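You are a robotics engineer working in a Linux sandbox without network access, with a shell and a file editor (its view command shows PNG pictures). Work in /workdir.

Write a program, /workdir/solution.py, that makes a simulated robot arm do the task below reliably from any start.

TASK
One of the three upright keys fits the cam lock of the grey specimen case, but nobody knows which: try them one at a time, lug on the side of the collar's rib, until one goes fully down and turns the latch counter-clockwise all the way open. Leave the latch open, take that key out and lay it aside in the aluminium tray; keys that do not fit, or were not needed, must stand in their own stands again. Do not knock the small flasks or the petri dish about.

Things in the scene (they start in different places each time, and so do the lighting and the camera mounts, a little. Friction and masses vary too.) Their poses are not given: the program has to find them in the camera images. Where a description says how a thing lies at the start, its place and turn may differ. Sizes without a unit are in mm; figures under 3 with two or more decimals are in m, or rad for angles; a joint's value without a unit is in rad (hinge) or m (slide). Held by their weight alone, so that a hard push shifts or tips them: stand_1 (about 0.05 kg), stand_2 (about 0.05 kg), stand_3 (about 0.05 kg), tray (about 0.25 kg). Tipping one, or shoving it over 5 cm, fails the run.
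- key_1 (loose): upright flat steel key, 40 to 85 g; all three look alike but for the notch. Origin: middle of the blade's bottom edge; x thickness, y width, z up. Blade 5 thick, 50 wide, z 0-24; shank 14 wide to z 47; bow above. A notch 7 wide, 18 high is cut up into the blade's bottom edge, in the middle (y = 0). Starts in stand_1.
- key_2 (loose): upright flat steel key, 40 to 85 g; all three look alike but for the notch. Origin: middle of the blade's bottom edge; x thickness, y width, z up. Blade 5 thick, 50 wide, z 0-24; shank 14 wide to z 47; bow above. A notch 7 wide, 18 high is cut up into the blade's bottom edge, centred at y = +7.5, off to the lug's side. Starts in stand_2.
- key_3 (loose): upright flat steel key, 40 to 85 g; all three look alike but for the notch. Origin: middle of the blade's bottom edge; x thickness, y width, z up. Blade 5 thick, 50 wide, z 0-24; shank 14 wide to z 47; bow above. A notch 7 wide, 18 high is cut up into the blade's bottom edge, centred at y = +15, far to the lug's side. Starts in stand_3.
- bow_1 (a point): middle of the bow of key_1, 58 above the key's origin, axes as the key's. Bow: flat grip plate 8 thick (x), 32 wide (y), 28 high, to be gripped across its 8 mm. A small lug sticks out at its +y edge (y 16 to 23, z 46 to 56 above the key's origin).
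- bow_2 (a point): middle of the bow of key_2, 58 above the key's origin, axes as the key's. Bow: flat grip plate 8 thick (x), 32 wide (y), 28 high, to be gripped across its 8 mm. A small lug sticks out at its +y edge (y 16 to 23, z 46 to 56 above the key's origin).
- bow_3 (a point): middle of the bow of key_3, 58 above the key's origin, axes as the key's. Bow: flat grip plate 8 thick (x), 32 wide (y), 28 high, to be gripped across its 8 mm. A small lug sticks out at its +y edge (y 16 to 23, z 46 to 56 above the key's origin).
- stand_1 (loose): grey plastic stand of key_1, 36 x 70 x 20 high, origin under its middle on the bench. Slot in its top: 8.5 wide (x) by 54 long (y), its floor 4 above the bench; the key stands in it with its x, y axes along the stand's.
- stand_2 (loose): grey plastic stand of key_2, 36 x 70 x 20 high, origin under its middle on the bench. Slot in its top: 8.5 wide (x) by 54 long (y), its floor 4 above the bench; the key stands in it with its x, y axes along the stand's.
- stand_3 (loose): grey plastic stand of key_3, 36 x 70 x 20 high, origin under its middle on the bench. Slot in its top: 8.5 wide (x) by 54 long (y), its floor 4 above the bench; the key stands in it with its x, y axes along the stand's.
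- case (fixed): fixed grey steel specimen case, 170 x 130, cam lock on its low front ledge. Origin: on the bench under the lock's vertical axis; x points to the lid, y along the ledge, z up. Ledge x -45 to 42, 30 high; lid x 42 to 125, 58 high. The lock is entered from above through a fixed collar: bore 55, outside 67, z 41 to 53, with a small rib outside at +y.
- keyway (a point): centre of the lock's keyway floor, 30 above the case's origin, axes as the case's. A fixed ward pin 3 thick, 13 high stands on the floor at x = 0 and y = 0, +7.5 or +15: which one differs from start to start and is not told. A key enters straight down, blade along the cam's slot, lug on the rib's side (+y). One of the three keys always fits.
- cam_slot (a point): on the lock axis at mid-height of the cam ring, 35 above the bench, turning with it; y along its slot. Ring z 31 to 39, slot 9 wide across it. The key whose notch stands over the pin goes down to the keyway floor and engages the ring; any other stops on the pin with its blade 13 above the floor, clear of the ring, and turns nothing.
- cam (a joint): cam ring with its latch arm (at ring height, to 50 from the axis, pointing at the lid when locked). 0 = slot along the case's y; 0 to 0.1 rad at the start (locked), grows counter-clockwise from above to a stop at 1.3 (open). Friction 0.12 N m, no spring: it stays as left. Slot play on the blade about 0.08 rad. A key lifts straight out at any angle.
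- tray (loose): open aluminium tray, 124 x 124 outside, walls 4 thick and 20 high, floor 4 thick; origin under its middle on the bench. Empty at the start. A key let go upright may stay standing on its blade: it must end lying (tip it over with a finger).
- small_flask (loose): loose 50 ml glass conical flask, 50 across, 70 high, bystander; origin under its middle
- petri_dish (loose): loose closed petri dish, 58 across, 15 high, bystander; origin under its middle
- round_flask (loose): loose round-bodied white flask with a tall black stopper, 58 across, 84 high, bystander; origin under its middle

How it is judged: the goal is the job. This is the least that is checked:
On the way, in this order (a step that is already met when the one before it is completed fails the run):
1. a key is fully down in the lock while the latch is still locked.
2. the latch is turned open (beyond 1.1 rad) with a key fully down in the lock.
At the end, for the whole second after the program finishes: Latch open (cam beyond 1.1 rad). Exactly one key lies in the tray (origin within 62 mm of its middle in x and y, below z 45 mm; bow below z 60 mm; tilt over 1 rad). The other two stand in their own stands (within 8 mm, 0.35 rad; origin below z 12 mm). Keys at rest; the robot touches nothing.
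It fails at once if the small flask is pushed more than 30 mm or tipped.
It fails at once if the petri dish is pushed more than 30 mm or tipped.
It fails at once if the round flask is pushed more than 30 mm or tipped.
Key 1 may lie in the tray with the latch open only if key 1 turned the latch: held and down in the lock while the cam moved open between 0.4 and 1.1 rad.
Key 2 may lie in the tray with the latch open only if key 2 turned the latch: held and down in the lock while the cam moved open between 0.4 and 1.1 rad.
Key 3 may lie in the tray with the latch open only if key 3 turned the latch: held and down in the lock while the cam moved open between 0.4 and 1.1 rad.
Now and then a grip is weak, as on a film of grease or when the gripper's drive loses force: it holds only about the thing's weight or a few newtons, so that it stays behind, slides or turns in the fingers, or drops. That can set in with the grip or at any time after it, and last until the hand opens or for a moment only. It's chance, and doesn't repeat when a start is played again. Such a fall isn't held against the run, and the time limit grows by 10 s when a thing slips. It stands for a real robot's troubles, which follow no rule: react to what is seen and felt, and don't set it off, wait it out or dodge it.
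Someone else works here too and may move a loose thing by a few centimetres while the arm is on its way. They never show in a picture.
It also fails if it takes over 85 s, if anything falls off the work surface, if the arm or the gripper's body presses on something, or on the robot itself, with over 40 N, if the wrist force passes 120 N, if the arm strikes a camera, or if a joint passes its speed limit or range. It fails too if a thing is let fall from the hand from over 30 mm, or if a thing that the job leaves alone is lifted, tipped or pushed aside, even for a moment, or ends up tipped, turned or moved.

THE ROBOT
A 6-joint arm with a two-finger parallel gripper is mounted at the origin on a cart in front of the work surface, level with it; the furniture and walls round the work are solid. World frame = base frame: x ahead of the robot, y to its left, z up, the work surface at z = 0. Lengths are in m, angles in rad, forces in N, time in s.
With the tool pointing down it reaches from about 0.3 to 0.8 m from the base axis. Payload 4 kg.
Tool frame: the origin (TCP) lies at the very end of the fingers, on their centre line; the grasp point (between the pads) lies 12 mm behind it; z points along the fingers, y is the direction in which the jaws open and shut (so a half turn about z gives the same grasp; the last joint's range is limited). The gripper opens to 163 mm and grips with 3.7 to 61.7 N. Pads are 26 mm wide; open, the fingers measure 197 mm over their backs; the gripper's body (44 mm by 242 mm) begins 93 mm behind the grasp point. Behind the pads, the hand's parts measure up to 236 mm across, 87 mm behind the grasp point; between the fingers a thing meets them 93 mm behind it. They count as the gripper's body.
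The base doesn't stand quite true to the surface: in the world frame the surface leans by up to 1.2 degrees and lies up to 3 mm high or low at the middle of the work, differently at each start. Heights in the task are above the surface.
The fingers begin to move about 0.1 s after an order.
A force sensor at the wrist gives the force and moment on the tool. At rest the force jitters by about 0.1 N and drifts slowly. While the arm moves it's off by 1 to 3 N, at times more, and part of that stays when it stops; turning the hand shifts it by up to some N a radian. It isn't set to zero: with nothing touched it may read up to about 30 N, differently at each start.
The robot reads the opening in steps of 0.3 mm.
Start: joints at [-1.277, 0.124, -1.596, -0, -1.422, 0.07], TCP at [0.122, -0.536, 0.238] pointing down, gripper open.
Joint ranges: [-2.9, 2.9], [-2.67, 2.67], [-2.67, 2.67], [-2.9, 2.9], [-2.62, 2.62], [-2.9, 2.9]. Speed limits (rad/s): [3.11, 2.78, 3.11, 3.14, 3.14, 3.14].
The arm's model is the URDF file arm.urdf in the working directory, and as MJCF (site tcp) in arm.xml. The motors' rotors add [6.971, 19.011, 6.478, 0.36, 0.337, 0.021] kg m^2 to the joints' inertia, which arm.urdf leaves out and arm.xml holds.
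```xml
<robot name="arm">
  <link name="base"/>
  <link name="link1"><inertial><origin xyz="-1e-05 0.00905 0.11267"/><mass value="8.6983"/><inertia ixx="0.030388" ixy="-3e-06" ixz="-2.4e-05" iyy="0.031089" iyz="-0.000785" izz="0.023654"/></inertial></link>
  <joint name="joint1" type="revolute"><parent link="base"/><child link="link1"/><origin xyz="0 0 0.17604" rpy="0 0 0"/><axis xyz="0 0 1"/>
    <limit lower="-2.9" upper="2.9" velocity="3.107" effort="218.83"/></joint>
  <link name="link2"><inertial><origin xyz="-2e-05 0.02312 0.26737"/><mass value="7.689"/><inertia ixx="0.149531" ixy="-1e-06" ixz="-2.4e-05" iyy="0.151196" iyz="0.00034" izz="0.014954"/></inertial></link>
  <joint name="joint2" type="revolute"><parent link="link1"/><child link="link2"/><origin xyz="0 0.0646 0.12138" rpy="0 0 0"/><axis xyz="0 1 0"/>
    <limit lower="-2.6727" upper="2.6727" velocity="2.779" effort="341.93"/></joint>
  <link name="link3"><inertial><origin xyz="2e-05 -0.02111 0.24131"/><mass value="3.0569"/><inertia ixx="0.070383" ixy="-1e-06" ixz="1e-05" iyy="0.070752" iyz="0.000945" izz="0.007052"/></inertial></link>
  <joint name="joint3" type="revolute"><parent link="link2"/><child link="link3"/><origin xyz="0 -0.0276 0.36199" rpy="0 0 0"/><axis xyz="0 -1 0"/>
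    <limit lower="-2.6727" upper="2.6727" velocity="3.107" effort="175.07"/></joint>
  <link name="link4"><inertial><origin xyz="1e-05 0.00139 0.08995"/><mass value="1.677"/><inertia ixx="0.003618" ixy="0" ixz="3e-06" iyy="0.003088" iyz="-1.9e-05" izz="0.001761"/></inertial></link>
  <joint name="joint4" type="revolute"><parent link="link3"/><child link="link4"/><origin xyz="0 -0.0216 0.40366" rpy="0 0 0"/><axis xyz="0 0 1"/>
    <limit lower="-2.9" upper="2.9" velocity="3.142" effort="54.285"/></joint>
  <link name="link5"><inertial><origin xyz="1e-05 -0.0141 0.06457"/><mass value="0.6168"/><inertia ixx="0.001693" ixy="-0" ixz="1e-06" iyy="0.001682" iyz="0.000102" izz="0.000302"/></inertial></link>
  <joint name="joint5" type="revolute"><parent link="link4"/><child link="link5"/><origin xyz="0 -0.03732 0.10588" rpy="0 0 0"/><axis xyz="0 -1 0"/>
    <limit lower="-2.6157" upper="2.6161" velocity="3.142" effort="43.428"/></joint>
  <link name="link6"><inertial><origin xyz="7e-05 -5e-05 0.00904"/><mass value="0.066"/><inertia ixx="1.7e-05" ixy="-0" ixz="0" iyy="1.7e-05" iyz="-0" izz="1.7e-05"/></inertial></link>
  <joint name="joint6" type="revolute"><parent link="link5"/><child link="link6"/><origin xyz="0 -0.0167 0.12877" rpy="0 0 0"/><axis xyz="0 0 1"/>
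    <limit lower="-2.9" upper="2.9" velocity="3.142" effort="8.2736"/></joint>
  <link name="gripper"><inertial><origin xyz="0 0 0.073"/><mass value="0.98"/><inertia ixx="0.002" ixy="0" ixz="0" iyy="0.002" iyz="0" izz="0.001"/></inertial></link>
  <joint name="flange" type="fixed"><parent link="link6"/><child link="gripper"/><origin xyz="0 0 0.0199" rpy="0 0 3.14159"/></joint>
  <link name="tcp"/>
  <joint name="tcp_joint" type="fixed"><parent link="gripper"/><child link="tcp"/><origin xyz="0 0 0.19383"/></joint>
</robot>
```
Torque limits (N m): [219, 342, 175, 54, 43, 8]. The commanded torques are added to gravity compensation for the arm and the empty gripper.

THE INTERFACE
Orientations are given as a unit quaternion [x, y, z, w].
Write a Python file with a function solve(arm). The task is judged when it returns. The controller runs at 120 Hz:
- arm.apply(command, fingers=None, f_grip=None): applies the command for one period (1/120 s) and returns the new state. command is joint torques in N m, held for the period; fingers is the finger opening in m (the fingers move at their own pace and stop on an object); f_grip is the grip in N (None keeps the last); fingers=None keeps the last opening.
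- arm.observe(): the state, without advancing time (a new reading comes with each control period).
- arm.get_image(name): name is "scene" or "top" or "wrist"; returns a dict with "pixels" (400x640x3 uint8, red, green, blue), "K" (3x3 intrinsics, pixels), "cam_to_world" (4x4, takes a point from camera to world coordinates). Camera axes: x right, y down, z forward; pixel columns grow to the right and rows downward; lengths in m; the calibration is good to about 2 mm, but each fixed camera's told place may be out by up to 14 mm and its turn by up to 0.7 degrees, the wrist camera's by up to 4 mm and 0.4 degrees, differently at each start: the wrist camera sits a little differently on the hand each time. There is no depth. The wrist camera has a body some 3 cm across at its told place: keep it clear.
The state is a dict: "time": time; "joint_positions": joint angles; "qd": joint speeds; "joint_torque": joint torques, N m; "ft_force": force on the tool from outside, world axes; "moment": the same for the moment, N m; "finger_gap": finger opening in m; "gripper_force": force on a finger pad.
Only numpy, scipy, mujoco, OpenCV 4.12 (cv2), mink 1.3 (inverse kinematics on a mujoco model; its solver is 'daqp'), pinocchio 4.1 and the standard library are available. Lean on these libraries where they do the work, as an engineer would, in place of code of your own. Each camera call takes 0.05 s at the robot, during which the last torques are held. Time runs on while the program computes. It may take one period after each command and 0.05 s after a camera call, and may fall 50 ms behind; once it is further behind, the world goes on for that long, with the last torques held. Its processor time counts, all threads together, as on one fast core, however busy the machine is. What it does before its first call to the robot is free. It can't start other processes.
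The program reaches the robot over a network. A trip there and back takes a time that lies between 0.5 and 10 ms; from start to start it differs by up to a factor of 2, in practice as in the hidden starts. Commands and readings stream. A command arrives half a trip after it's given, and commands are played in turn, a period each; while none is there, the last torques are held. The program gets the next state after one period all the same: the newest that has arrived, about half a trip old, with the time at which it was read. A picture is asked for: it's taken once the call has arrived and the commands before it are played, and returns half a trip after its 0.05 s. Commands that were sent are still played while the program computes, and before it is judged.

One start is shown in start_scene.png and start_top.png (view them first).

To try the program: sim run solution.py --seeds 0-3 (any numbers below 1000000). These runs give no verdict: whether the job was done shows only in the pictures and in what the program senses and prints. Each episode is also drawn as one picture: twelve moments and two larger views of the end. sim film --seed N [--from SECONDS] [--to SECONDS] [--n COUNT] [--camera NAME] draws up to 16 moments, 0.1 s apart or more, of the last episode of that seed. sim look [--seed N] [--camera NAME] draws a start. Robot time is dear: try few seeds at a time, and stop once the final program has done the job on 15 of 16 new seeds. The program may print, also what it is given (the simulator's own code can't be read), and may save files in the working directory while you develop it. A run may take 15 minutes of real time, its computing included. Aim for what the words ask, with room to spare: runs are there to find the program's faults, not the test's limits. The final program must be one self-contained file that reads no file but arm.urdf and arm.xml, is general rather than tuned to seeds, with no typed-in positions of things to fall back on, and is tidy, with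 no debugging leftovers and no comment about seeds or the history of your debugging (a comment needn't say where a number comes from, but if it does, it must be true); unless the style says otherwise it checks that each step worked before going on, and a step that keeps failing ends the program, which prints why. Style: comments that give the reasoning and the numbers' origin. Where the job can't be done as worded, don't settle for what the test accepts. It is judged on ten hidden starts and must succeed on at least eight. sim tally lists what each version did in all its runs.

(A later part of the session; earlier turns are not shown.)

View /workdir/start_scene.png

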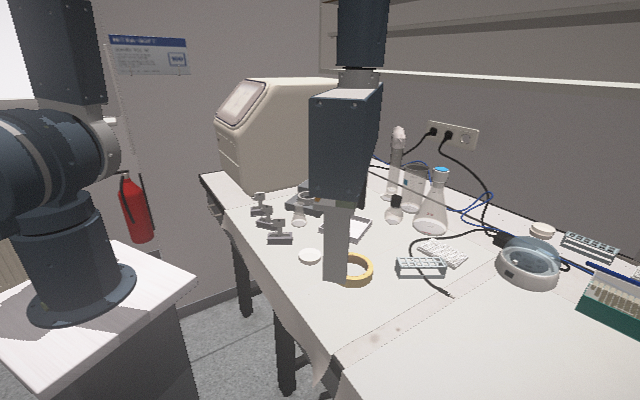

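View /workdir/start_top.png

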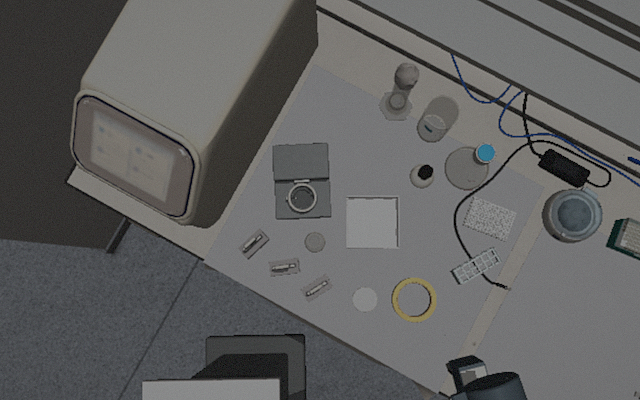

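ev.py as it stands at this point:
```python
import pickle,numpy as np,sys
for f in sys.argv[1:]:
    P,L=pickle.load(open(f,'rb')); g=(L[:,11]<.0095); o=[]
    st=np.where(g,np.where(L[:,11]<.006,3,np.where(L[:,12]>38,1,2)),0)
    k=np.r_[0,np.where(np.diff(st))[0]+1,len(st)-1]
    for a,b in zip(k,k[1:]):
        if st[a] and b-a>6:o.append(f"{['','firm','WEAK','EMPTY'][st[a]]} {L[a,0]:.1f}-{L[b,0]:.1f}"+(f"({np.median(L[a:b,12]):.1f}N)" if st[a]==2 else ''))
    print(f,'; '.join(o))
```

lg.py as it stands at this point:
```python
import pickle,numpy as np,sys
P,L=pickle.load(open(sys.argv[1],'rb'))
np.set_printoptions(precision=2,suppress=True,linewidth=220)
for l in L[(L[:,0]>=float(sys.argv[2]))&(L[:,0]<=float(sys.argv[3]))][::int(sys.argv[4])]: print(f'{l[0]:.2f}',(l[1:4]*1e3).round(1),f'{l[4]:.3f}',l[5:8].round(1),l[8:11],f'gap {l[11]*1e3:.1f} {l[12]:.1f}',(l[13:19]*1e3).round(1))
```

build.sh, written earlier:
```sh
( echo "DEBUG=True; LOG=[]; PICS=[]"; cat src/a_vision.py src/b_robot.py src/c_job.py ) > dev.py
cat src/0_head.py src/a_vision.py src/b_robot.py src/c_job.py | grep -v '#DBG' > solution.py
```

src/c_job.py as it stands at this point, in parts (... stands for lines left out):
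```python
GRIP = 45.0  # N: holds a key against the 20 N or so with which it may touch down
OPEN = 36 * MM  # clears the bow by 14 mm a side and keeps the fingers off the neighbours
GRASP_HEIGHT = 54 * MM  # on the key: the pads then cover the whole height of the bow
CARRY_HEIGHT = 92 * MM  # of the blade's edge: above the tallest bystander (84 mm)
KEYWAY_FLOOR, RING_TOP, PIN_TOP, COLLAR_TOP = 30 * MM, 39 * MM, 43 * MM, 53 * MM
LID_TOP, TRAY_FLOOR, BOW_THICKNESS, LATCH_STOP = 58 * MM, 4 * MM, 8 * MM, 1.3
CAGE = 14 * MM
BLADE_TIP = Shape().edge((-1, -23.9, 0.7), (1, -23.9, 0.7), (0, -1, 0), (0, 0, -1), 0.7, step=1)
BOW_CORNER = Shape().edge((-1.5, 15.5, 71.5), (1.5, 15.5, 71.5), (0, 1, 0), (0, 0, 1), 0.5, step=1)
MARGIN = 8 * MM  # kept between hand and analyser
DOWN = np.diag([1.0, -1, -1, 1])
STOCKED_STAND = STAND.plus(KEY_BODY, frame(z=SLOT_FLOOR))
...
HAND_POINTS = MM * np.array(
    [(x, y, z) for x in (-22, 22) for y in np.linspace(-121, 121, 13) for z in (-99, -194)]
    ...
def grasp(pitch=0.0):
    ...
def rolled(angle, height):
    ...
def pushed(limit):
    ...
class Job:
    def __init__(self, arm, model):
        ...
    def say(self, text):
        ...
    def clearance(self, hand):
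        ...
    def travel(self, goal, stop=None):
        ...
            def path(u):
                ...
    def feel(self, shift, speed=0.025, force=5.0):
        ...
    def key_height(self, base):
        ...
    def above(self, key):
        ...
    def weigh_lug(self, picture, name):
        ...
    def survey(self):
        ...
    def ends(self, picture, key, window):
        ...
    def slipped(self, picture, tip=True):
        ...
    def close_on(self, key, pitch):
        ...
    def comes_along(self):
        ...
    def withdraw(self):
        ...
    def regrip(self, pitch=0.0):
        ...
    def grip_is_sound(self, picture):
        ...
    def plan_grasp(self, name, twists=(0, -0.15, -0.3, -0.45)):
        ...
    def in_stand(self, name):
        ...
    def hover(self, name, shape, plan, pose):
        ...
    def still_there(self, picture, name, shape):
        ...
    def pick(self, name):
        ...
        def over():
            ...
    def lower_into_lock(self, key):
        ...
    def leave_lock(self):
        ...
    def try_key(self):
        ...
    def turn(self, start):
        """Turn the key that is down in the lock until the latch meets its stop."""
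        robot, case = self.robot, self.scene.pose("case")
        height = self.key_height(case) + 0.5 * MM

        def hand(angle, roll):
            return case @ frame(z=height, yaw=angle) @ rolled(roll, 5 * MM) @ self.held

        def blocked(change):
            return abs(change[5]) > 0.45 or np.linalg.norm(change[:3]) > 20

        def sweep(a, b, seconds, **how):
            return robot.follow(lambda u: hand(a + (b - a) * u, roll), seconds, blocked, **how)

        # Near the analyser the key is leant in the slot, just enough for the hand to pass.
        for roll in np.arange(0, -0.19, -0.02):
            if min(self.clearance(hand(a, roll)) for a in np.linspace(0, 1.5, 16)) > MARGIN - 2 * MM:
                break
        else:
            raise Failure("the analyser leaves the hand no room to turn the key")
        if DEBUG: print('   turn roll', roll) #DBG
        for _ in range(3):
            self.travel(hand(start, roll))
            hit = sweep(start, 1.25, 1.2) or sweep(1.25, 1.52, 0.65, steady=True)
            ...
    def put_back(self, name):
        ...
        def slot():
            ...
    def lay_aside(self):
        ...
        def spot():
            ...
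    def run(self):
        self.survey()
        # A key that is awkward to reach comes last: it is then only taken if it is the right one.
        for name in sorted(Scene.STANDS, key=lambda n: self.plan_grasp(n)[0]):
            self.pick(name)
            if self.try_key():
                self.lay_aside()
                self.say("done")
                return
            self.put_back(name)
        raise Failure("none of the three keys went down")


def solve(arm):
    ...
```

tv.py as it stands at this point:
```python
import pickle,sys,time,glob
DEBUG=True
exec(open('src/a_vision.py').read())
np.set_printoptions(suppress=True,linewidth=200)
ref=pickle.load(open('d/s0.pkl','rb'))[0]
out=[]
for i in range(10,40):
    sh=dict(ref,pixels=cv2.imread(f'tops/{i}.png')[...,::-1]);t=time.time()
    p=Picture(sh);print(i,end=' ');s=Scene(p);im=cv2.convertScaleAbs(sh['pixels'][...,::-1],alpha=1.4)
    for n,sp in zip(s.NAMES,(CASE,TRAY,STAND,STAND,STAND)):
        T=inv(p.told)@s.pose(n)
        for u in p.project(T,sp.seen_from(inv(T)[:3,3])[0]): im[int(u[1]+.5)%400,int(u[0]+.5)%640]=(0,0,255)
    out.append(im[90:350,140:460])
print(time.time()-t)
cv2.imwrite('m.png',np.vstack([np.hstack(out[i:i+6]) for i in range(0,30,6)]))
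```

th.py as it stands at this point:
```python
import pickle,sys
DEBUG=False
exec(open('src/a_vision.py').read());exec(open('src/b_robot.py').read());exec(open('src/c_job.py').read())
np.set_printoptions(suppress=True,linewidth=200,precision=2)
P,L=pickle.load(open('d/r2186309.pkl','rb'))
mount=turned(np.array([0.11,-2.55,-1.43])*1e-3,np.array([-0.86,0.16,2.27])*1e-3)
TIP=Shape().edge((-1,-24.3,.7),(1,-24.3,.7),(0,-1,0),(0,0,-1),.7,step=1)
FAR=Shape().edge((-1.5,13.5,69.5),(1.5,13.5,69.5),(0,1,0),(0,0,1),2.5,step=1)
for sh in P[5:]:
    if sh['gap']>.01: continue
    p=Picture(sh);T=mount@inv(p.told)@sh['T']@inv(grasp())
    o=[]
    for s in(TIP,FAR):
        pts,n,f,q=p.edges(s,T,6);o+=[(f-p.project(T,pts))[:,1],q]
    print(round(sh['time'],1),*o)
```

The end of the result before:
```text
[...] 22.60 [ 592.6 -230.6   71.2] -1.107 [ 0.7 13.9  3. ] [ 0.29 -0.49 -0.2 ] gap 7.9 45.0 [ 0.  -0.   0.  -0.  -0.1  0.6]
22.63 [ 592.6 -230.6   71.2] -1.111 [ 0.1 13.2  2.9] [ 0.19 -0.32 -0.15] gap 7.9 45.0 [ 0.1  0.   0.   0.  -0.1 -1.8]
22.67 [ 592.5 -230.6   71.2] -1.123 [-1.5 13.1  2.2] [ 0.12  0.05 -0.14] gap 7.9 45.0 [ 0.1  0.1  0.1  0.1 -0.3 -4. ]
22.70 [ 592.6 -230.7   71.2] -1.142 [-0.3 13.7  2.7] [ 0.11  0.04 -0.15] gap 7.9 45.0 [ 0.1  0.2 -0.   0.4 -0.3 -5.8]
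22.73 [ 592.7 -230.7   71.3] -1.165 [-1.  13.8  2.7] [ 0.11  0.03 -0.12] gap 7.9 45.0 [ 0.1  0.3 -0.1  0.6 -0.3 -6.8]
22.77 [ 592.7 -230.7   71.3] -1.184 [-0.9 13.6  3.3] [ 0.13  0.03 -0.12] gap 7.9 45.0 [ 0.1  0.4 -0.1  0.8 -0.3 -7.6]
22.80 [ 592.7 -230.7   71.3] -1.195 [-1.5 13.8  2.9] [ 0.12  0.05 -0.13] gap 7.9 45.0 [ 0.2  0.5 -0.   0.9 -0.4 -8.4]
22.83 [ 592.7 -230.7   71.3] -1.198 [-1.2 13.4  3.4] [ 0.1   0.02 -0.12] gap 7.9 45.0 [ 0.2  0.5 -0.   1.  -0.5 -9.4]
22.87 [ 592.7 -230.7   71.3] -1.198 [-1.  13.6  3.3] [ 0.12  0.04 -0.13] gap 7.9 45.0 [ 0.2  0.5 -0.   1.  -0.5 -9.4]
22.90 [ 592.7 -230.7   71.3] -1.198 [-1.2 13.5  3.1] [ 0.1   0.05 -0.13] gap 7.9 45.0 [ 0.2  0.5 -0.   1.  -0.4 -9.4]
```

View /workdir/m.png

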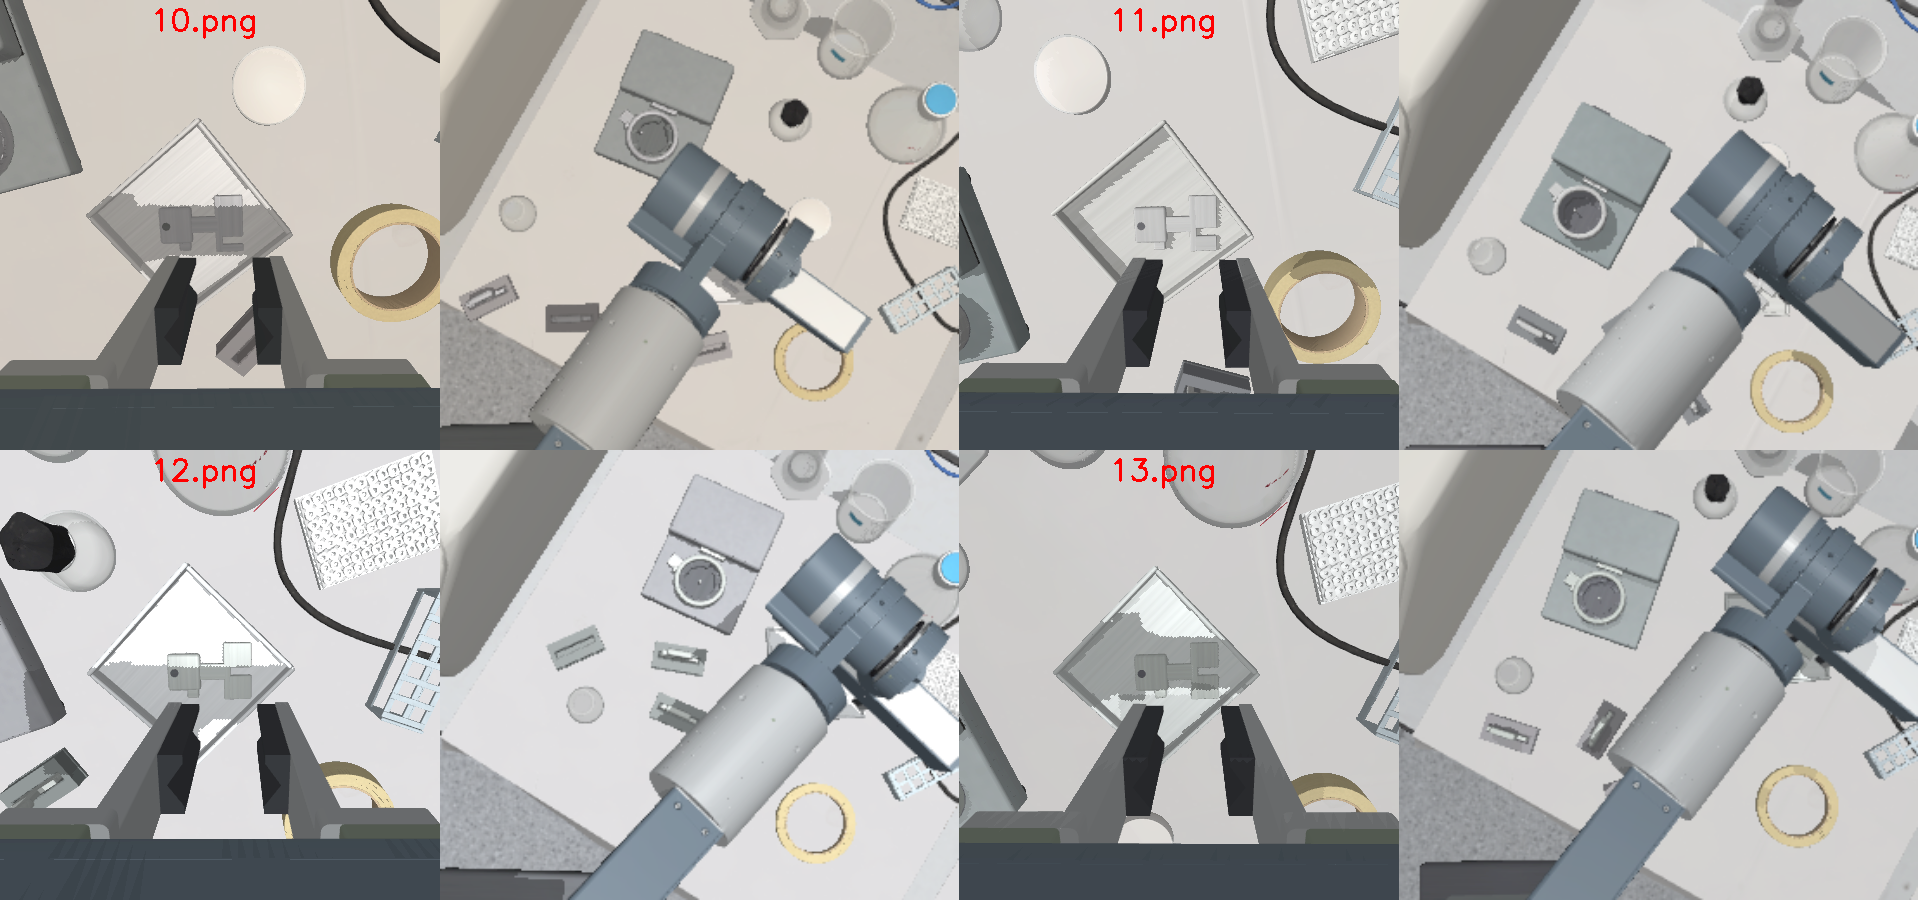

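```bash
cd /workdir; python - <<'E'
s=open('/workdir/src/c_job.py').read()
s=s.replace('''        def blocked(change):
            return abs(change[5]) > 0.45 or np.linalg.norm(change[:3]) > 20

        def sweep(a, b, seconds, **how):
            return robot.follow(lambda u: hand(a + (b - a) * u, roll), seconds, blocked, **how)
''','''        def sweep(a, b, seconds, moment, steady):
            return robot.follow(lambda u: hand(a + (b - a) * u, roll), seconds,
                                lambda change: abs(change[5]) > moment or pushed(20)(change), steady)
''').replace("sweep(start, 1.25, 1.2) or sweep(1.25, 1.52, 0.65, steady=True)","sweep(start, 1.25, 1.2, 1.2, False) or sweep(1.25, 1.52, 0.65, 0.4, True)")
open('/workdir/src/c_job.py','w').write(s)
E
sh build.sh; sed -i 's/key=lambda n: self.plan_grasp(n)\[0\]/key=lambda n: -min(99,self.plan_grasp(n)[0])/' dev.py; sim run dev.py --seeds 17,20,28,31 | tee out.txt | grep -v "lug \|score\|calib"; python ev.py $(grep -o 'd/r.*pkl' out.txt)
```

```text
seed 17: ran (14.82 s, 1.44 s of it while the program computed)
  peaks (forces smoothed over 0.04 s; joint_speed as a share of its limit): {'wrist_N': 9.84, 'joint_speed': 0.78}
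  printed:
    case 0.64; tray 0.66; stand A 0.69; stand B 0.69; stand C 0.61; next 0.37
    {'stand A': np.float32(0.65874916), 'stand B': np.float32(0.9557616), 'stand C': np.float32(0.19089186)}
      6.4 s  taking the key from stand C
       plan 4.45 0.6 [ 0.    0.   -0.45] 0.014221350185474796
       7.2 still stand C 0.77
       7.7 corner -0.6 gap 0.0079 False
       8.0 ends [-0.9 -0. ] [0.36 0.94] False False
      8.5 s  gripping the key anew on the lid
       lid 0.0 [[0.04, -0.28], [0.94, 0.93]]
       13.0 corner 0.9 gap 0.0079 False
       13.3 ends [1.5 2.2] [0.87 0.75] False True
    Stopped: the hand ran into something
    d/r2192107.pkl
seed 20: ran (38.58 s, 1.02 s of it while the program computed)
  peaks (forces smoothed over 0.04 s; joint_speed as a share of its limit): {'wrist_N': 7.06, 'joint_speed': 0.81}; upsets: ['tray was moved 26 mm at 33.2 s']
  printed:
    case 0.66; tray 0.63; stand A 0.76; stand B 0.71; stand C 0.65; next 0.41
    {'stand A': np.float32(0.84100014), 'stand B': np.float32(1.5100832), 'stand C': 0.0}
      6.2 s  taking the key from stand C
       plan 1.01 0.6 [-0.   -0.08 -0.  ] 0.010503925266685143
       6.9 still stand C 0.84
       7.5 corner 0.2 gap 0.0079 False
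       7.8 ends [-1.   0.5] [0.86 0.35] False False
      8.3 s  gripping the key anew on the lid
       lid 0.0 [[-0.36, 1.43], [0.55, 0.92]]
       12.8 corner 1.0 gap 0.0079 False
       13.2 ends [-0.3 -0.2] [0.74 0.57] False False
       14.0 ends [ 0.2 -1.1] [0.94 0.93] True False
     15.0 s  height 0.04305489776045211
       15.4 ends [ 0.2 -1.2] [0.94 0.91] False False
       15.8 ends [ 0.2 -1.1] [0.95 0.92] True False
     15.8 s  it stops on the pin
     15.8 s  gripping the key anew on the lid
       lid 0.0 [[-0.54, 1.26], [0.94, 0.98]]
       19.9 corner 0.6 gap 0.0079 False
       20.2 ends [-1.  0.] [0.96 0.99] False False
       21.6 ends [-1.   0.4] [0.95 0.16] True False
       stand True 0.3
       23.1 still stand C 0.90
       23.1 ends [-1.1  0.5] [0.01 0.2 ] False False
     24.2 s  the key is back in stand C
     25.2 s  taking the key from stand A
       plan 0.0 0 [-0.  0. -0.] 0.09526015293976065
       25.9 still stand A 0.83
       26.5 corner 0.2 gap 0.0079 False
       26.8 ends [0.9 0. ] [0.94 0.99] False False
       28.3 ends [0.5 0. ] [0.94 0.99] True False
       29.6 ends [1.7 0. ] [0.98 0.99] False False
     30.1 s  height 0.029472831877935694
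       turn roll -0.02
       stop True 1.399 gap 0.0079
     32.2 s  the latch is at its stop
       32.5 ends [-0.3  0. ] [0.99 0.99] False False
       34.5 ends [0.4 0.3] [0.96 0.99] True False
       35.6 still tray 0.61
     35.6 s  tray touched True at 1.6
     37.3 s  done
    d/r2192657.pkl
seed 28: stopped at 15.46 s: the arm or the gripper's body pressed on something with over 40 N (arm wrist1 on cycler_c7) (15.46 s, 1.06 s of it while the program computed)
  peaks (forces smoothed over 0.04 s; joint_speed as a share of its limit): {'wrist_N': 5.75, 'joint_speed': 0.83}
  printed:
    case 0.73; tray 0.64; stand A 0.68; stand B 0.66; stand C 0.61; next 0.38
    {'stand A': np.float32(0.9551997), 'stand B': np.float32(1.0892365), 'stand C': np.float32(1.1342534)}
      6.6 s  taking the key from stand A
       plan 0.81 0.4 [-0.   -0.08 -0.  ] 0.009334095117731561
       7.5 still stand A 0.83
       8.1 corner -2.3 gap 0.0079 False
       8.4 ends [2.5 0. ] [0.52 0.89] False False
      8.9 s  gripping the key anew on the lid
       lid 0.0 [[0.93, 0.58], [0.98, 0.94]]
       13.3 corner 0.9 gap 0.0079 False
       13.6 ends [ 1.6 -0. ] [0.88 0.96] False False
       14.4 ends [1.5 0.3] [0.33 0.99] True False
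    d/r2192128.pkl
seed 31: ran (10.84 s, 0.85 s of it while the program computed)
  peaks (forces smoothed over 0.04 s; joint_speed as a share of its limit): {'wrist_N': 29.32, 'joint_speed': 0.83}; upsets: ['tray was moved 18 mm at 2.8 s']
  printed:
    case 0.68; tray 0.62; stand A 0.67; stand B 0.65; stand C 0.59; next 0.32
    {'stand A': np.float32(0.95853364), 'stand B': np.float32(0.43735057), 'stand C': 0.0}
      6.3 s  taking the key from stand C
       plan 2.29 0.6 [-0.01 -0.12 -0.15] 0.011560083573436325
       7.1 still stand C 0.82
       7.7 corner 0.6 gap 0.0079 False
       8.0 ends [-0.1 -0. ] [0.17 0.92] False False
      8.5 s  gripping the key anew on the lid
    Stopped: the hand ran into something
    d/r2191994.pkl
seed 17 drawn, picture: /workdir/pics/film_16_17.png
seed 20 drawn, picture: /workdir/pics/film_16_20.png
seed 28 drawn, picture: /workdir/pics/film_16_28.png
seed 31 drawn, picture: /workdir/pics/film_16_31.png
4 run
d/r2192107.pkl firm 7.5-10.8; firm 12.8-13.0; WEAK 13.0-13.1(1.4N); firm 13.1-13.5
d/r2192657.pkl firm 7.2-10.6; firm 12.6-17.6; firm 19.6-23.2; firm 26.2-35.7
d/r2192128.pkl firm 7.8-11.1; firm 13.0-15.4
d/r2191994.pkl firm 7.4-9.5
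```

```bash
cd /workdir; sim film --seed 31 --from 8.4 --to 9.6 --n 4 --camera scene; python lg.py d/r2191994.pkl 9.3 9.6 2; python lg.py d/r2192128.pkl 15.2 15.6 3;  python lg.py d/r2192107.pkl 12.9 13.6 3; python -c "
import cv2,numpy as np
cv2.imwrite('m.png',np.vstack([cv2.imread(f'pics/film_16_{s}.png')[450:] for s in (28,31)]))"
```

View /workdir/m.png

```text
picture: /workdir/pics/part_0_31.png
9.30 [ 629.6 -283.9  137.3] -1.663 [-3.9 -6.   0.1] [-0.59  0.02  0.02] gap 7.9 44.9 [ 1.3 -0.5  0.6  1.  -2.3 -0.3]
9.32 [ 634.9 -288.9  137.3] -1.677 [-5.7 -7.7  0.5] [-0.61  0.    0.02] gap 7.9 44.9 [ 1.3 -0.6  0.6  0.9 -2.4 -0.4]
9.33 [ 640.  -293.8  137.4] -1.690 [-6.1 -6.2  0.8] [-0.59  0.03  0.03] gap 7.9 44.9 [ 1.3 -0.6  0.6  0.9 -2.4 -0.4]
9.35 [ 644.8 -298.3  137.4] -1.703 [-3.4 -5.5  1.3] [-0.62  0.02  0.02] gap 7.9 44.9 [ 1.3 -0.7  0.6  0.9 -2.4 -0.5]
9.37 [ 649.4 -302.6  137.5] -1.715 [-3.5 -6.4 -0.6] [-0.6   0.01  0.01] gap 7.9 44.9 [ 1.3 -0.7  0.6  0.9 -2.3 -0.5]
9.38 [ 653.7 -306.7  137.6] -1.727 [-6.2 -5.6  2.2] [-0.59  0.04  0.01] gap 7.9 44.9 [ 1.3 -0.7  0.6  0.9 -2.3 -0.6]
9.40 [ 657.6 -310.4  137.7] -1.737 [-5.5 -5.2  1.2] [-0.6   0.03 -0.01] gap 7.9 44.9 [ 1.3 -0.7  0.6  0.9 -2.3 -0.6]
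9.42 [ 661.3 -313.9  137.8] -1.747 [-5.6 -4.8 -1.1] [-0.6   0.02  0.01] gap 7.9 44.9 [ 1.2 -0.7  0.6  0.9 -2.2 -0.7]
9.43 [ 664.7 -317.2  137.8] -1.756 [-3.1 -4.  -0.1] [-0.59  0.05 -0.01] gap 7.9 44.9 [ 1.2 -0.7  0.5  0.9 -2.2 -0.8]
9.45 [ 667.9 -320.1  137.9] -1.764 [-4.8 -5.  -0.9] [-0.6   0.04  0.01] gap 7.9 44.9 [ 1.2 -0.7  0.5  0.9 -2.1 -0.8]
9.47 [ 670.7 -322.8  138. ] -1.771 [-4.8 -4.5 -0.7] [-0.6   0.03  0.  ] gap 7.9 44.9 [ 1.1 -0.7  0.4  0.9 -2.  -0.9]
9.48 [ 673.  -325.   138.1] -1.776 [-21.5   9.3   0.5] [0.24 0.83 2.25] gap 7.9 44.9 [ 1.4 -0.8  0.4  0.6 -1.7 -2.6]
9.50 [ 672.9 -325.9  138.3] -1.767 [-55.3  17.4  10.2] [1.36 2.88 3.87] gap 7.9 44.9 [ 0.1  0.4 -0.1 -0.5  1.3 -6. ]
9.52 [ 672.8 -325.7  138.3] -1.758 [-10.1  -1.7   1.8] [-0.23  0.45  0.46] gap 7.9 44.9 [  0.2   0.2  -0.1  -1.7   2.5 -14.6]
9.53 [ 672.9 -325.4  138. ] -1.757 [-4.8  1.2 -0.7] [-0.35 -0.22  0.62] gap 7.9 44.9 [  0.1  -0.1   0.2  -2.3   2.  -15.9]
15.20 [ 633.1 -215.1   90.4] -2.007 [-6.1  3.3  8.7] [-0.17  0.05 -0.13] gap 7.9 45.0 [-0.1 -0.4  0.1 -1.7  0.6  3.2]
15.22 [ 633.1 -215.1   89.7] -2.007 [-5.8  2.9  8.5] [-0.18  0.06 -0.12] gap 7.9 45.0 [-0.1 -0.4  0.1 -1.7  0.6  3.3]
15.25 [ 633.1 -215.1   89.1] -2.007 [-6.   3.5  8.5] [-0.17  0.07 -0.12] gap 7.9 45.0 [-0.1 -0.4  0.1 -1.7  0.6  3.3]
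15.28 [ 633.1 -215.1   88.5] -2.007 [-5.4  3.2  8.4] [-0.17  0.07 -0.12] gap 7.9 45.0 [-0.1 -0.4  0.1 -1.7  0.6  3.3]
15.30 [ 633.1 -215.1   87.8] -2.007 [-5.9  3.3  8.4] [-0.17  0.07 -0.11] gap 7.9 45.0 [-0.1 -0.4  0.1 -1.7  0.5  3.3]
15.32 [ 633.1 -215.1   87.2] -2.007 [-6.8  3.   7.3] [-0.23  0.12 -0.12] gap 7.9 45.0 [-0.1 -0.4  0.1 -1.8  0.6  3.3]
15.35 [ 633.4 -215.2   87. ] -2.007 [-6.3  3.6  8.7] [-0.18  0.07 -0.13] gap 7.9 45.0 [-0.4 -0.4 -0.3 -1.6  1.2  3.3]
15.38 [ 633.7 -215.2   86.9] -2.007 [-6.2  2.9  8.7] [-0.19  0.07 -0.13] gap 7.9 45.0 [-0.7 -0.3 -0.8 -1.4  2.   3.3]
15.40 [ 634.  -215.3   86.8] -2.007 [-5.6  3.1  8.8] [-0.18  0.07 -0.12] gap 7.9 45.0 [-1.  -0.2 -1.4 -1.2  2.8  3.3]
15.43 [ 634.3 -215.4   86.7] -2.007 [-5.6  3.2  8.8] [-0.18  0.08 -0.12] gap 7.9 45.0 [-1.3 -0.1 -1.9 -1.   3.5  3.3]
15.45 [ 634.7 -215.5   86.6] -2.007 [-5.6  3.2  8.8] [-0.16  0.09 -0.14] gap 7.9 45.0 [-1.7 -0.1 -2.5 -0.8  4.3  3.3]
12.90 [ 642.9 -256.2  100.7] -1.871 [ 8.1  1.1 -1.6] [-0.1   0.28 -0.2 ] gap 7.9 45.0 [ 0.1 -0.5  0.1 -1.8 -0.3 -1. ]
12.93 [ 642.9 -256.2  100.7] -1.871 [ 8.   1.  -2.2] [-0.09  0.25 -0.18] gap 7.9 45.0 [ 0.1 -0.5  0.1 -1.8 -0.3 -1. ]
12.95 [ 642.9 -256.2  100.7] -1.871 [ 8.1  1.2 -2.6] [-0.1   0.25 -0.17] gap 7.9 45.0 [ 0.1 -0.5  0.1 -1.8 -0.3 -1. ]
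13.03 [ 642.9 -256.2  100.7] -1.871 [ 8.4  1.1 -2.8] [-0.11  0.24 -0.18] gap 7.9 3.4 [ 0.1 -0.5  0.1 -1.8 -0.3 -1. ]
13.06 [ 643.  -256.3  101. ] -1.871 [ 8.2  1.  -3.5] [-0.11  0.29 -0.19] gap 7.9 1.5 [ 0.  -0.5  0.3 -1.6  0.1 -1. ]
13.08 [ 643.3 -256.3  102. ] -1.871 [ 8.2  0.7 -2.4] [-0.11  0.25 -0.19] gap 7.9 1.1 [-0.3 -0.4  0.3 -1.3  1.2 -1. ]
13.11 [ 643.6 -256.4  103.3] -1.871 [ 9.2  1.  -2.8] [-0.11  0.16 -0.19] gap 7.9 45.1 [-0.5 -0.4  0.2 -0.9  2.2 -1.1]
13.13 [ 643.8 -256.5  104.7] -1.871 [ 8.8  1.  -1.7] [-0.1   0.25 -0.19] gap 7.9 45.0 [-0.8 -0.3  0.2 -0.7  3.  -1.1]
13.16 [ 644.  -256.6  105.8] -1.871 [ 8.4  0.7 -1.7] [-0.13  0.23 -0.18] gap 7.9 45.0 [-0.9 -0.3  0.2 -0.5  3.5 -1.1]
13.18 [ 644.  -256.6  106.3] -1.871 [ 8.2  1.2 -1.6] [-0.12  0.25 -0.2 ] gap 7.9 45.0 [-1.  -0.3  0.3 -0.4  3.6 -1.1]
13.21 [ 644.  -256.6  106.3] -1.871 [ 8.2  1.  -2.9] [-0.1   0.22 -0.19] gap 7.9 45.0 [-1.  -0.3  0.5 -0.5  3.5 -1.1]
13.23 [ 643.9 -256.6  106.3] -1.871 [ 8.1  0.8 -3.2] [-0.11  0.25 -0.2 ] gap 7.9 45.0 [-0.9 -0.3  0.5 -0.5  3.4 -1.1]
13.26 [ 643.9 -256.5  106.3] -1.871 [ 8.4  0.9 -2.6] [-0.1   0.24 -0.19] gap 7.9 45.0 [-0.9 -0.3  0.4 -0.6  3.3 -1.2]
13.28 [ 643.8 -256.5  106.4] -1.871 [ 8.   1.1 -2.9] [-0.09  0.24 -0.17] gap 7.9 45.0 [-0.8 -0.3  0.4 -0.7  3.  -1.1]
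13.37 [ 643.8 -256.5  106.4] -1.871 [ 7.9  1.1 -2.8] [-0.09  0.24 -0.17] gap 7.9 45.0 [-0.8 -0.4  0.3 -0.7  2.9 -1.2]
13.39 [ 643.8 -256.5  106.2] -1.871 [ 8.4  0.8 -1.7] [-0.12  0.2  -0.19] gap 7.9 45.0 [-0.8 -0.4  0.1 -0.8  2.7 -1.2]
13.42 [ 643.6 -256.4  105.3] -1.871 [ 7.4  1.1 -2.7] [-0.08  0.23 -0.2 ] gap 7.9 45.0 [-0.5 -0.4 -0.  -1.   2.  -1.1]
13.44 [ 643.3 -256.4  104. ] -1.871 [ 7.5  1.5 -2.4] [-0.1   0.25 -0.19] gap 7.9 45.0 [-0.3 -0.5  0.  -1.3  1.3 -1.1]
13.47 [ 643.2 -256.3  102.7] -1.871 [ 5.2  4.4 45.6] [ 0.73  0.31 -0.18] gap 7.9 45.0 [-0.2 -0.5 -0.1 -1.4  0.7 -1.1]
13.49 [ 643.4 -256.4  103. ] -1.871 [ 7.9  0.8 -2.3] [-0.14  0.23 -0.21] gap 7.9 45.0 [-0.2  0.1 -0.3  0.2  0.5 -0. ]
13.52 [ 643.4 -256.4  103. ] -1.871 [ 8.2  1.8 -2.4] [-0.1   0.24 -0.2 ] gap 7.9 45.0 [-0.2  0.1 -0.3  0.2  0.5 -0. ]
```

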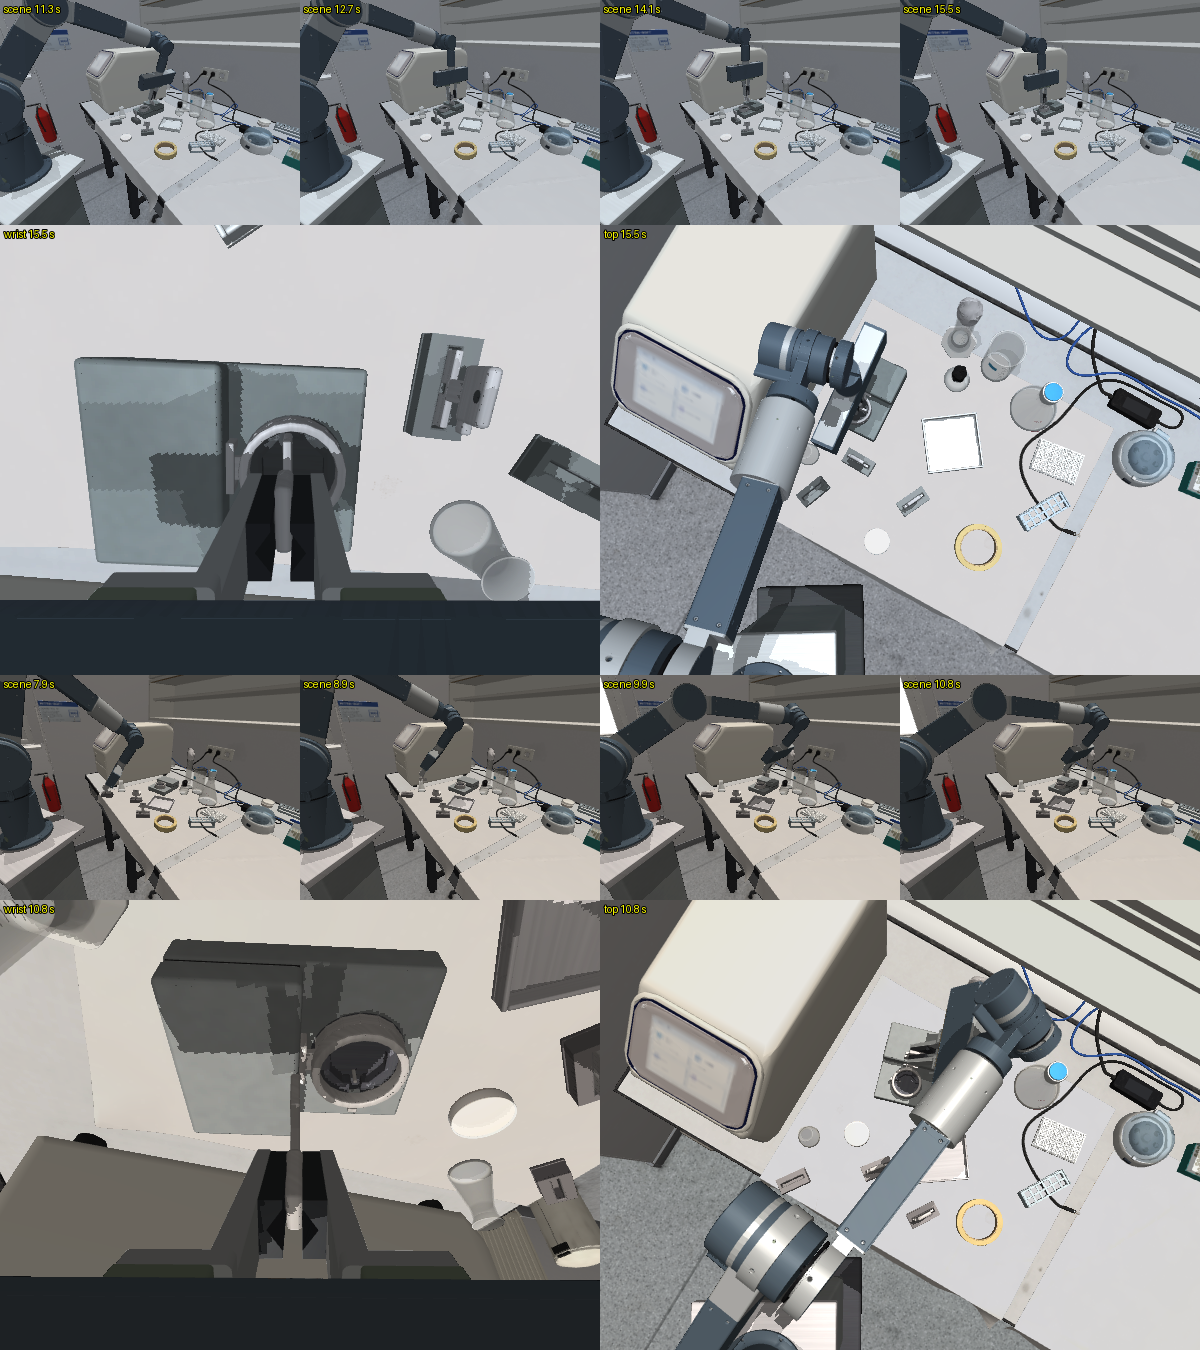

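```bash
cd /workdir; cp dev.py probe.py; cat >> probe.py <<'E'
def run(self):
    self.survey(); r=self.robot; r.opening=.163
    self.travel(frame(.45,-.3,.26,-2.09)@DOWN)
    self.travel(frame(.47,-.24,.26,-.52)@turned((.9,0,0))@frame(yaw=-np.pi/2)@DOWN); r.look()
    PICS[-1].update(mount=self.scene.mount,bench=self.scene.bench)
    self.travel(frame(.45,-.3,.26,-2.09)@DOWN)
    self.travel(frame(.5,-.3,.13,-.5)@DOWN); r.wait(.1)
    for n in('top','scene'): PICS.append(dict(r.arm.get_image(n),T=r.hand,q=r.data.qpos.copy(),time=r.time))
Job.run=run
E
sim run probe.py --seeds 10 | tee out.txt | tail -4; cat > ta.py <<'E'
import pickle,sys,re
DEBUG=False
exec(open('src/a_vision.py').read())
P,L=pickle.load(open(re.findall(r'd/r.*pkl',open('out.txt').read())[0],'rb'))
sh=P[-3];T=sh['mount']@inv(sh['cam_to_world'])@sh['bench']@ANALYSER
s=1/1500;A=np.array([[s,0,-.1],[0,0,0.005],[0,-s,.5],[0,0,1]])
im=cv2.warpPerspective(sh['pixels'][...,::-1],sh['K']@T[:3]@A,(900,780),flags=cv2.WARP_INVERSE_MAP|cv2.INTER_CUBIC)
im[::75,::2]=(0,0,255);im[::2,::75]=(0,0,255)
m=mujoco.MjModel.from_xml_path('arm.xml');d=mujoco.MjData(m);d.qpos[:]=P[-1]['q'];mujoco.mj_forward(m,d)
W=d.site_xpos[0]-.3425*d.site_xmat[0].reshape(3,3)[:,2];R=d.xmat[4].reshape(3,3)
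o=[]
for sh in P[-2:]:
    p=Picture(sh);c=p.project(inv(p.told),W[None])[0].astype(int);k=4;M=np.array([[k,0,390-k*c[0]],[0,k,195-k*c[1]]],float)
    a=cv2.convertScaleAbs(cv2.warpAffine(sh['pixels'][...,::-1],M,(780,390),flags=cv2.INTER_CUBIC),alpha=1.7)
    pts=np.array([W+R@(.05*np.cos(t),y,.05*np.sin(t)) for y in(-.03,0,.12) for t in np.arange(0,6.3,.1)])
    for u in p.project(inv(p.told),pts): cv2.circle(a,np.int32(M@np.r_[u,1]),1,(0,0,255),-1)
    o.append(a)
cv2.imwrite('m.png',np.hstack([im,np.vstack(o)]))
E
python ta.py
```

View /workdir/m.png

```text
    {'stand A': np.float32(1.4538485), 'stand B': np.float32(1.4852893), 'stand C': np.float32(0.7814705)}
    d/r2193878.pkl
seed 10 drawn, picture: /workdir/pics/film_17_10.png
1 run
```

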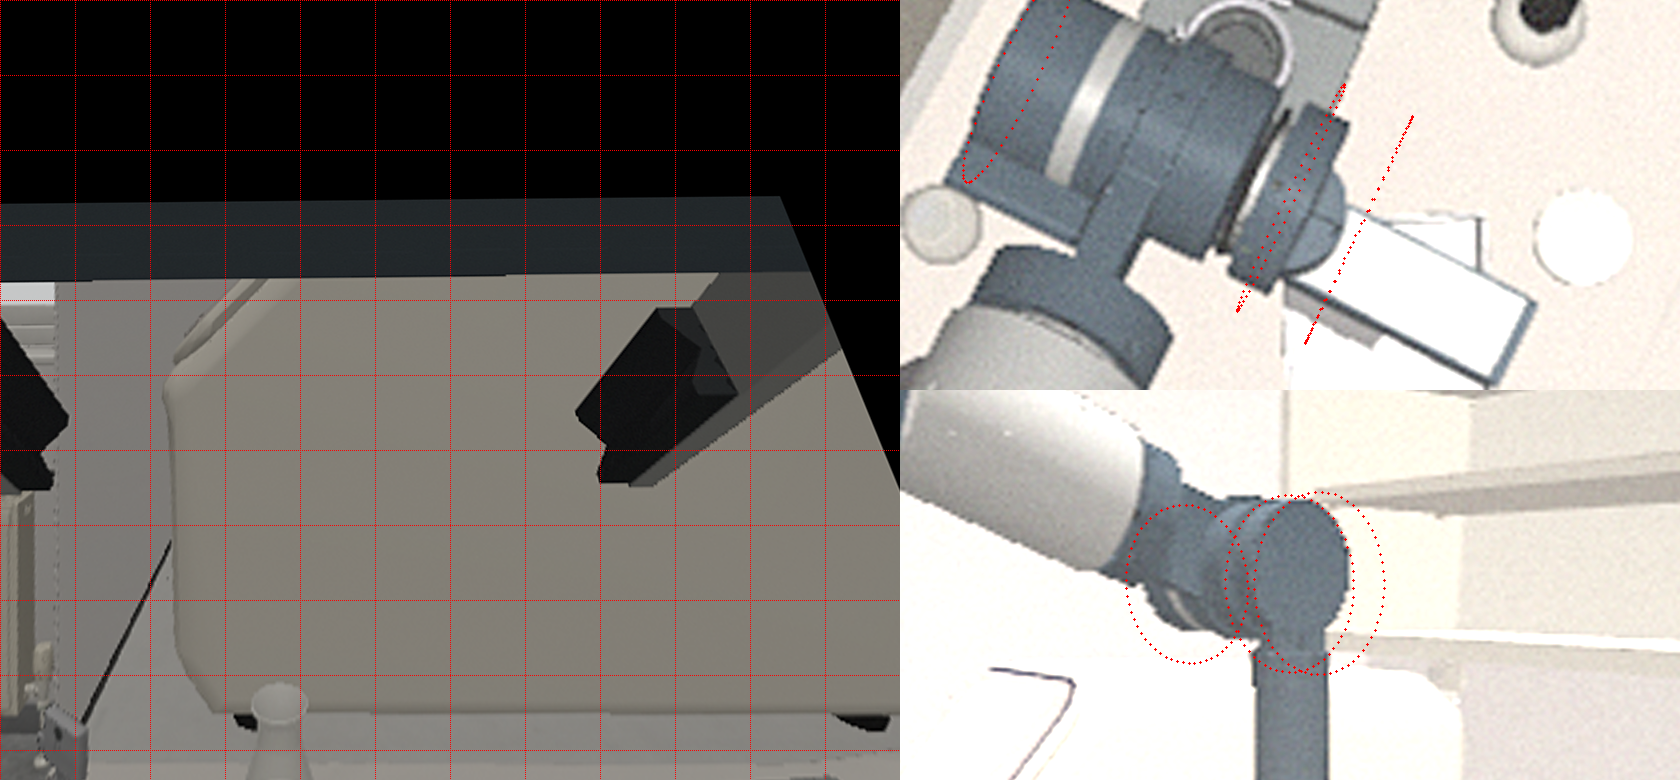

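```bash
cd /workdir; cat > tk.py <<'E'
DEBUG=False
exec(open('src/a_vision.py').read());exec(open('src/b_robot.py').read());exec(open('src/c_job.py').read())
import time
np.set_printoptions(suppress=True,linewidth=200,precision=2)
m=mujoco.MjModel.from_xml_path('arm.xml');c=mink.Configuration(m);task=mink.FrameTask('tcp','site',1,1)
def ik(T,n=3):
    task.set_target(mink.SE3.from_matrix(T))
    for _ in range(n): c.integrate_inplace(mink.solve_ik(c,[task],1,'daqp',damping=1e-6,limits=[]),1)
    return c.q
for lock in((.633,-.215,-.48),(.623,-.29,-.26),(.53,-.25,-.4),(.58,-.2,0)):
  for yaw in (.67,.9):
    c.update(np.array([-.4,.5,-1.3,0,-1.3,0]));base=frame(lock[0],lock[1],0,lock[2])@frame(.07,-.03,.125,yaw);Q=[];t=time.time()
    for a in np.linspace(0,1.17,7): Q.append(ik(base@turned((0,-a,0))@DOWN,6))
    W=(base@turned((0,-1.17,0))@DOWN@[0,0,-.3425,1])[:3];h=W+c.data.xmat[4].reshape(3,3)[:,1]*.125
    print(lock,yaw,Q[0],Q[3],Q[-1],'minq5',abs(np.array(Q)[:,4]).min().round(2),W,h,round((time.time()-t)/42*1e3,2))
E
python tk.py; grep -h "share" out.txt | head -0
```

```text
(0.633, -0.215, -0.48) 0.67 [-0.33  0.71 -1.07 -0.   -1.36 -0.52] [-0.51  0.36 -1.62  0.53 -0.77 -1.01] [-0.77  0.41 -1.86  1.63 -0.86 -2.17] minq5 0.69 [ 0.37 -0.33  0.26] [ 0.42 -0.39  0.35] 0.12
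(0.633, -0.215, -0.48) 0.9 [-0.33  0.71 -1.07 -0.   -1.36 -0.75] [-0.56  0.44 -1.5   0.6  -0.94 -1.28] [-0.81  0.54 -1.67  1.42 -1.07 -2.11] minq5 0.91 [ 0.39 -0.4   0.26] [ 0.46 -0.44  0.36] 0.14
(0.623, -0.29, -0.26) 0.67 [-0.41  0.79 -0.94 -0.   -1.41 -0.82] [-0.64  0.53 -1.38  0.6  -1.   -1.32] [-0.87  0.64 -1.53  1.37 -1.12 -2.06] minq5 0.98 [ 0.39 -0.46  0.26] [ 0.46 -0.5   0.36] 0.12
(0.623, -0.29, -0.26) 0.9 [-0.41  0.79 -0.94 -0.   -1.41 -1.05] [-0.66  0.64 -1.22  0.61 -1.18 -1.51] [-0.88  0.79 -1.28  1.24 -1.34 -2.03] minq5 1.18 [ 0.43 -0.53  0.26] [ 0.5  -0.54  0.36] 0.11
(0.53, -0.25, -0.4) 0.67 [-0.42  0.49 -1.38 -0.   -1.27 -0.69] [-0.67  0.23 -1.76  0.62 -0.88 -1.28] [-0.97  0.37 -1.92  1.46 -1.07 -2.19] minq5 0.87 [ 0.28 -0.39  0.26] [ 0.34 -0.45  0.35] 0.11
(0.53, -0.25, -0.4) 0.9 [-0.42  0.49 -1.38 -0.   -1.27 -0.92] [-0.71  0.33 -1.64  0.64 -1.04 -1.51] [-0.98  0.52 -1.71  1.3  -1.26 -2.17] minq5 1.04 [ 0.31 -0.46  0.26] [ 0.38 -0.5   0.35] 0.11
(0.58, -0.2, 0) 0.67 [-0.28  0.57 -1.26 -0.   -1.31 -0.95] [-0.56  0.42 -1.53  0.63 -1.07 -1.51] [-0.81  0.59 -1.6   1.28 -1.27 -2.13] minq5 1.07 [ 0.4  -0.43  0.26] [ 0.48 -0.45  0.36] 0.11
(0.58, -0.2, 0) 0.9 [-0.28  0.57 -1.26 -0.   -1.31 -1.18] [-0.57  0.53 -1.38  0.62 -1.24 -1.69] [-0.8   0.75 -1.36  1.16 -1.47 -2.12] minq5 1.22 [ 0.45 -0.48  0.26] [ 0.53 -0.48  0.36] 0.11
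```

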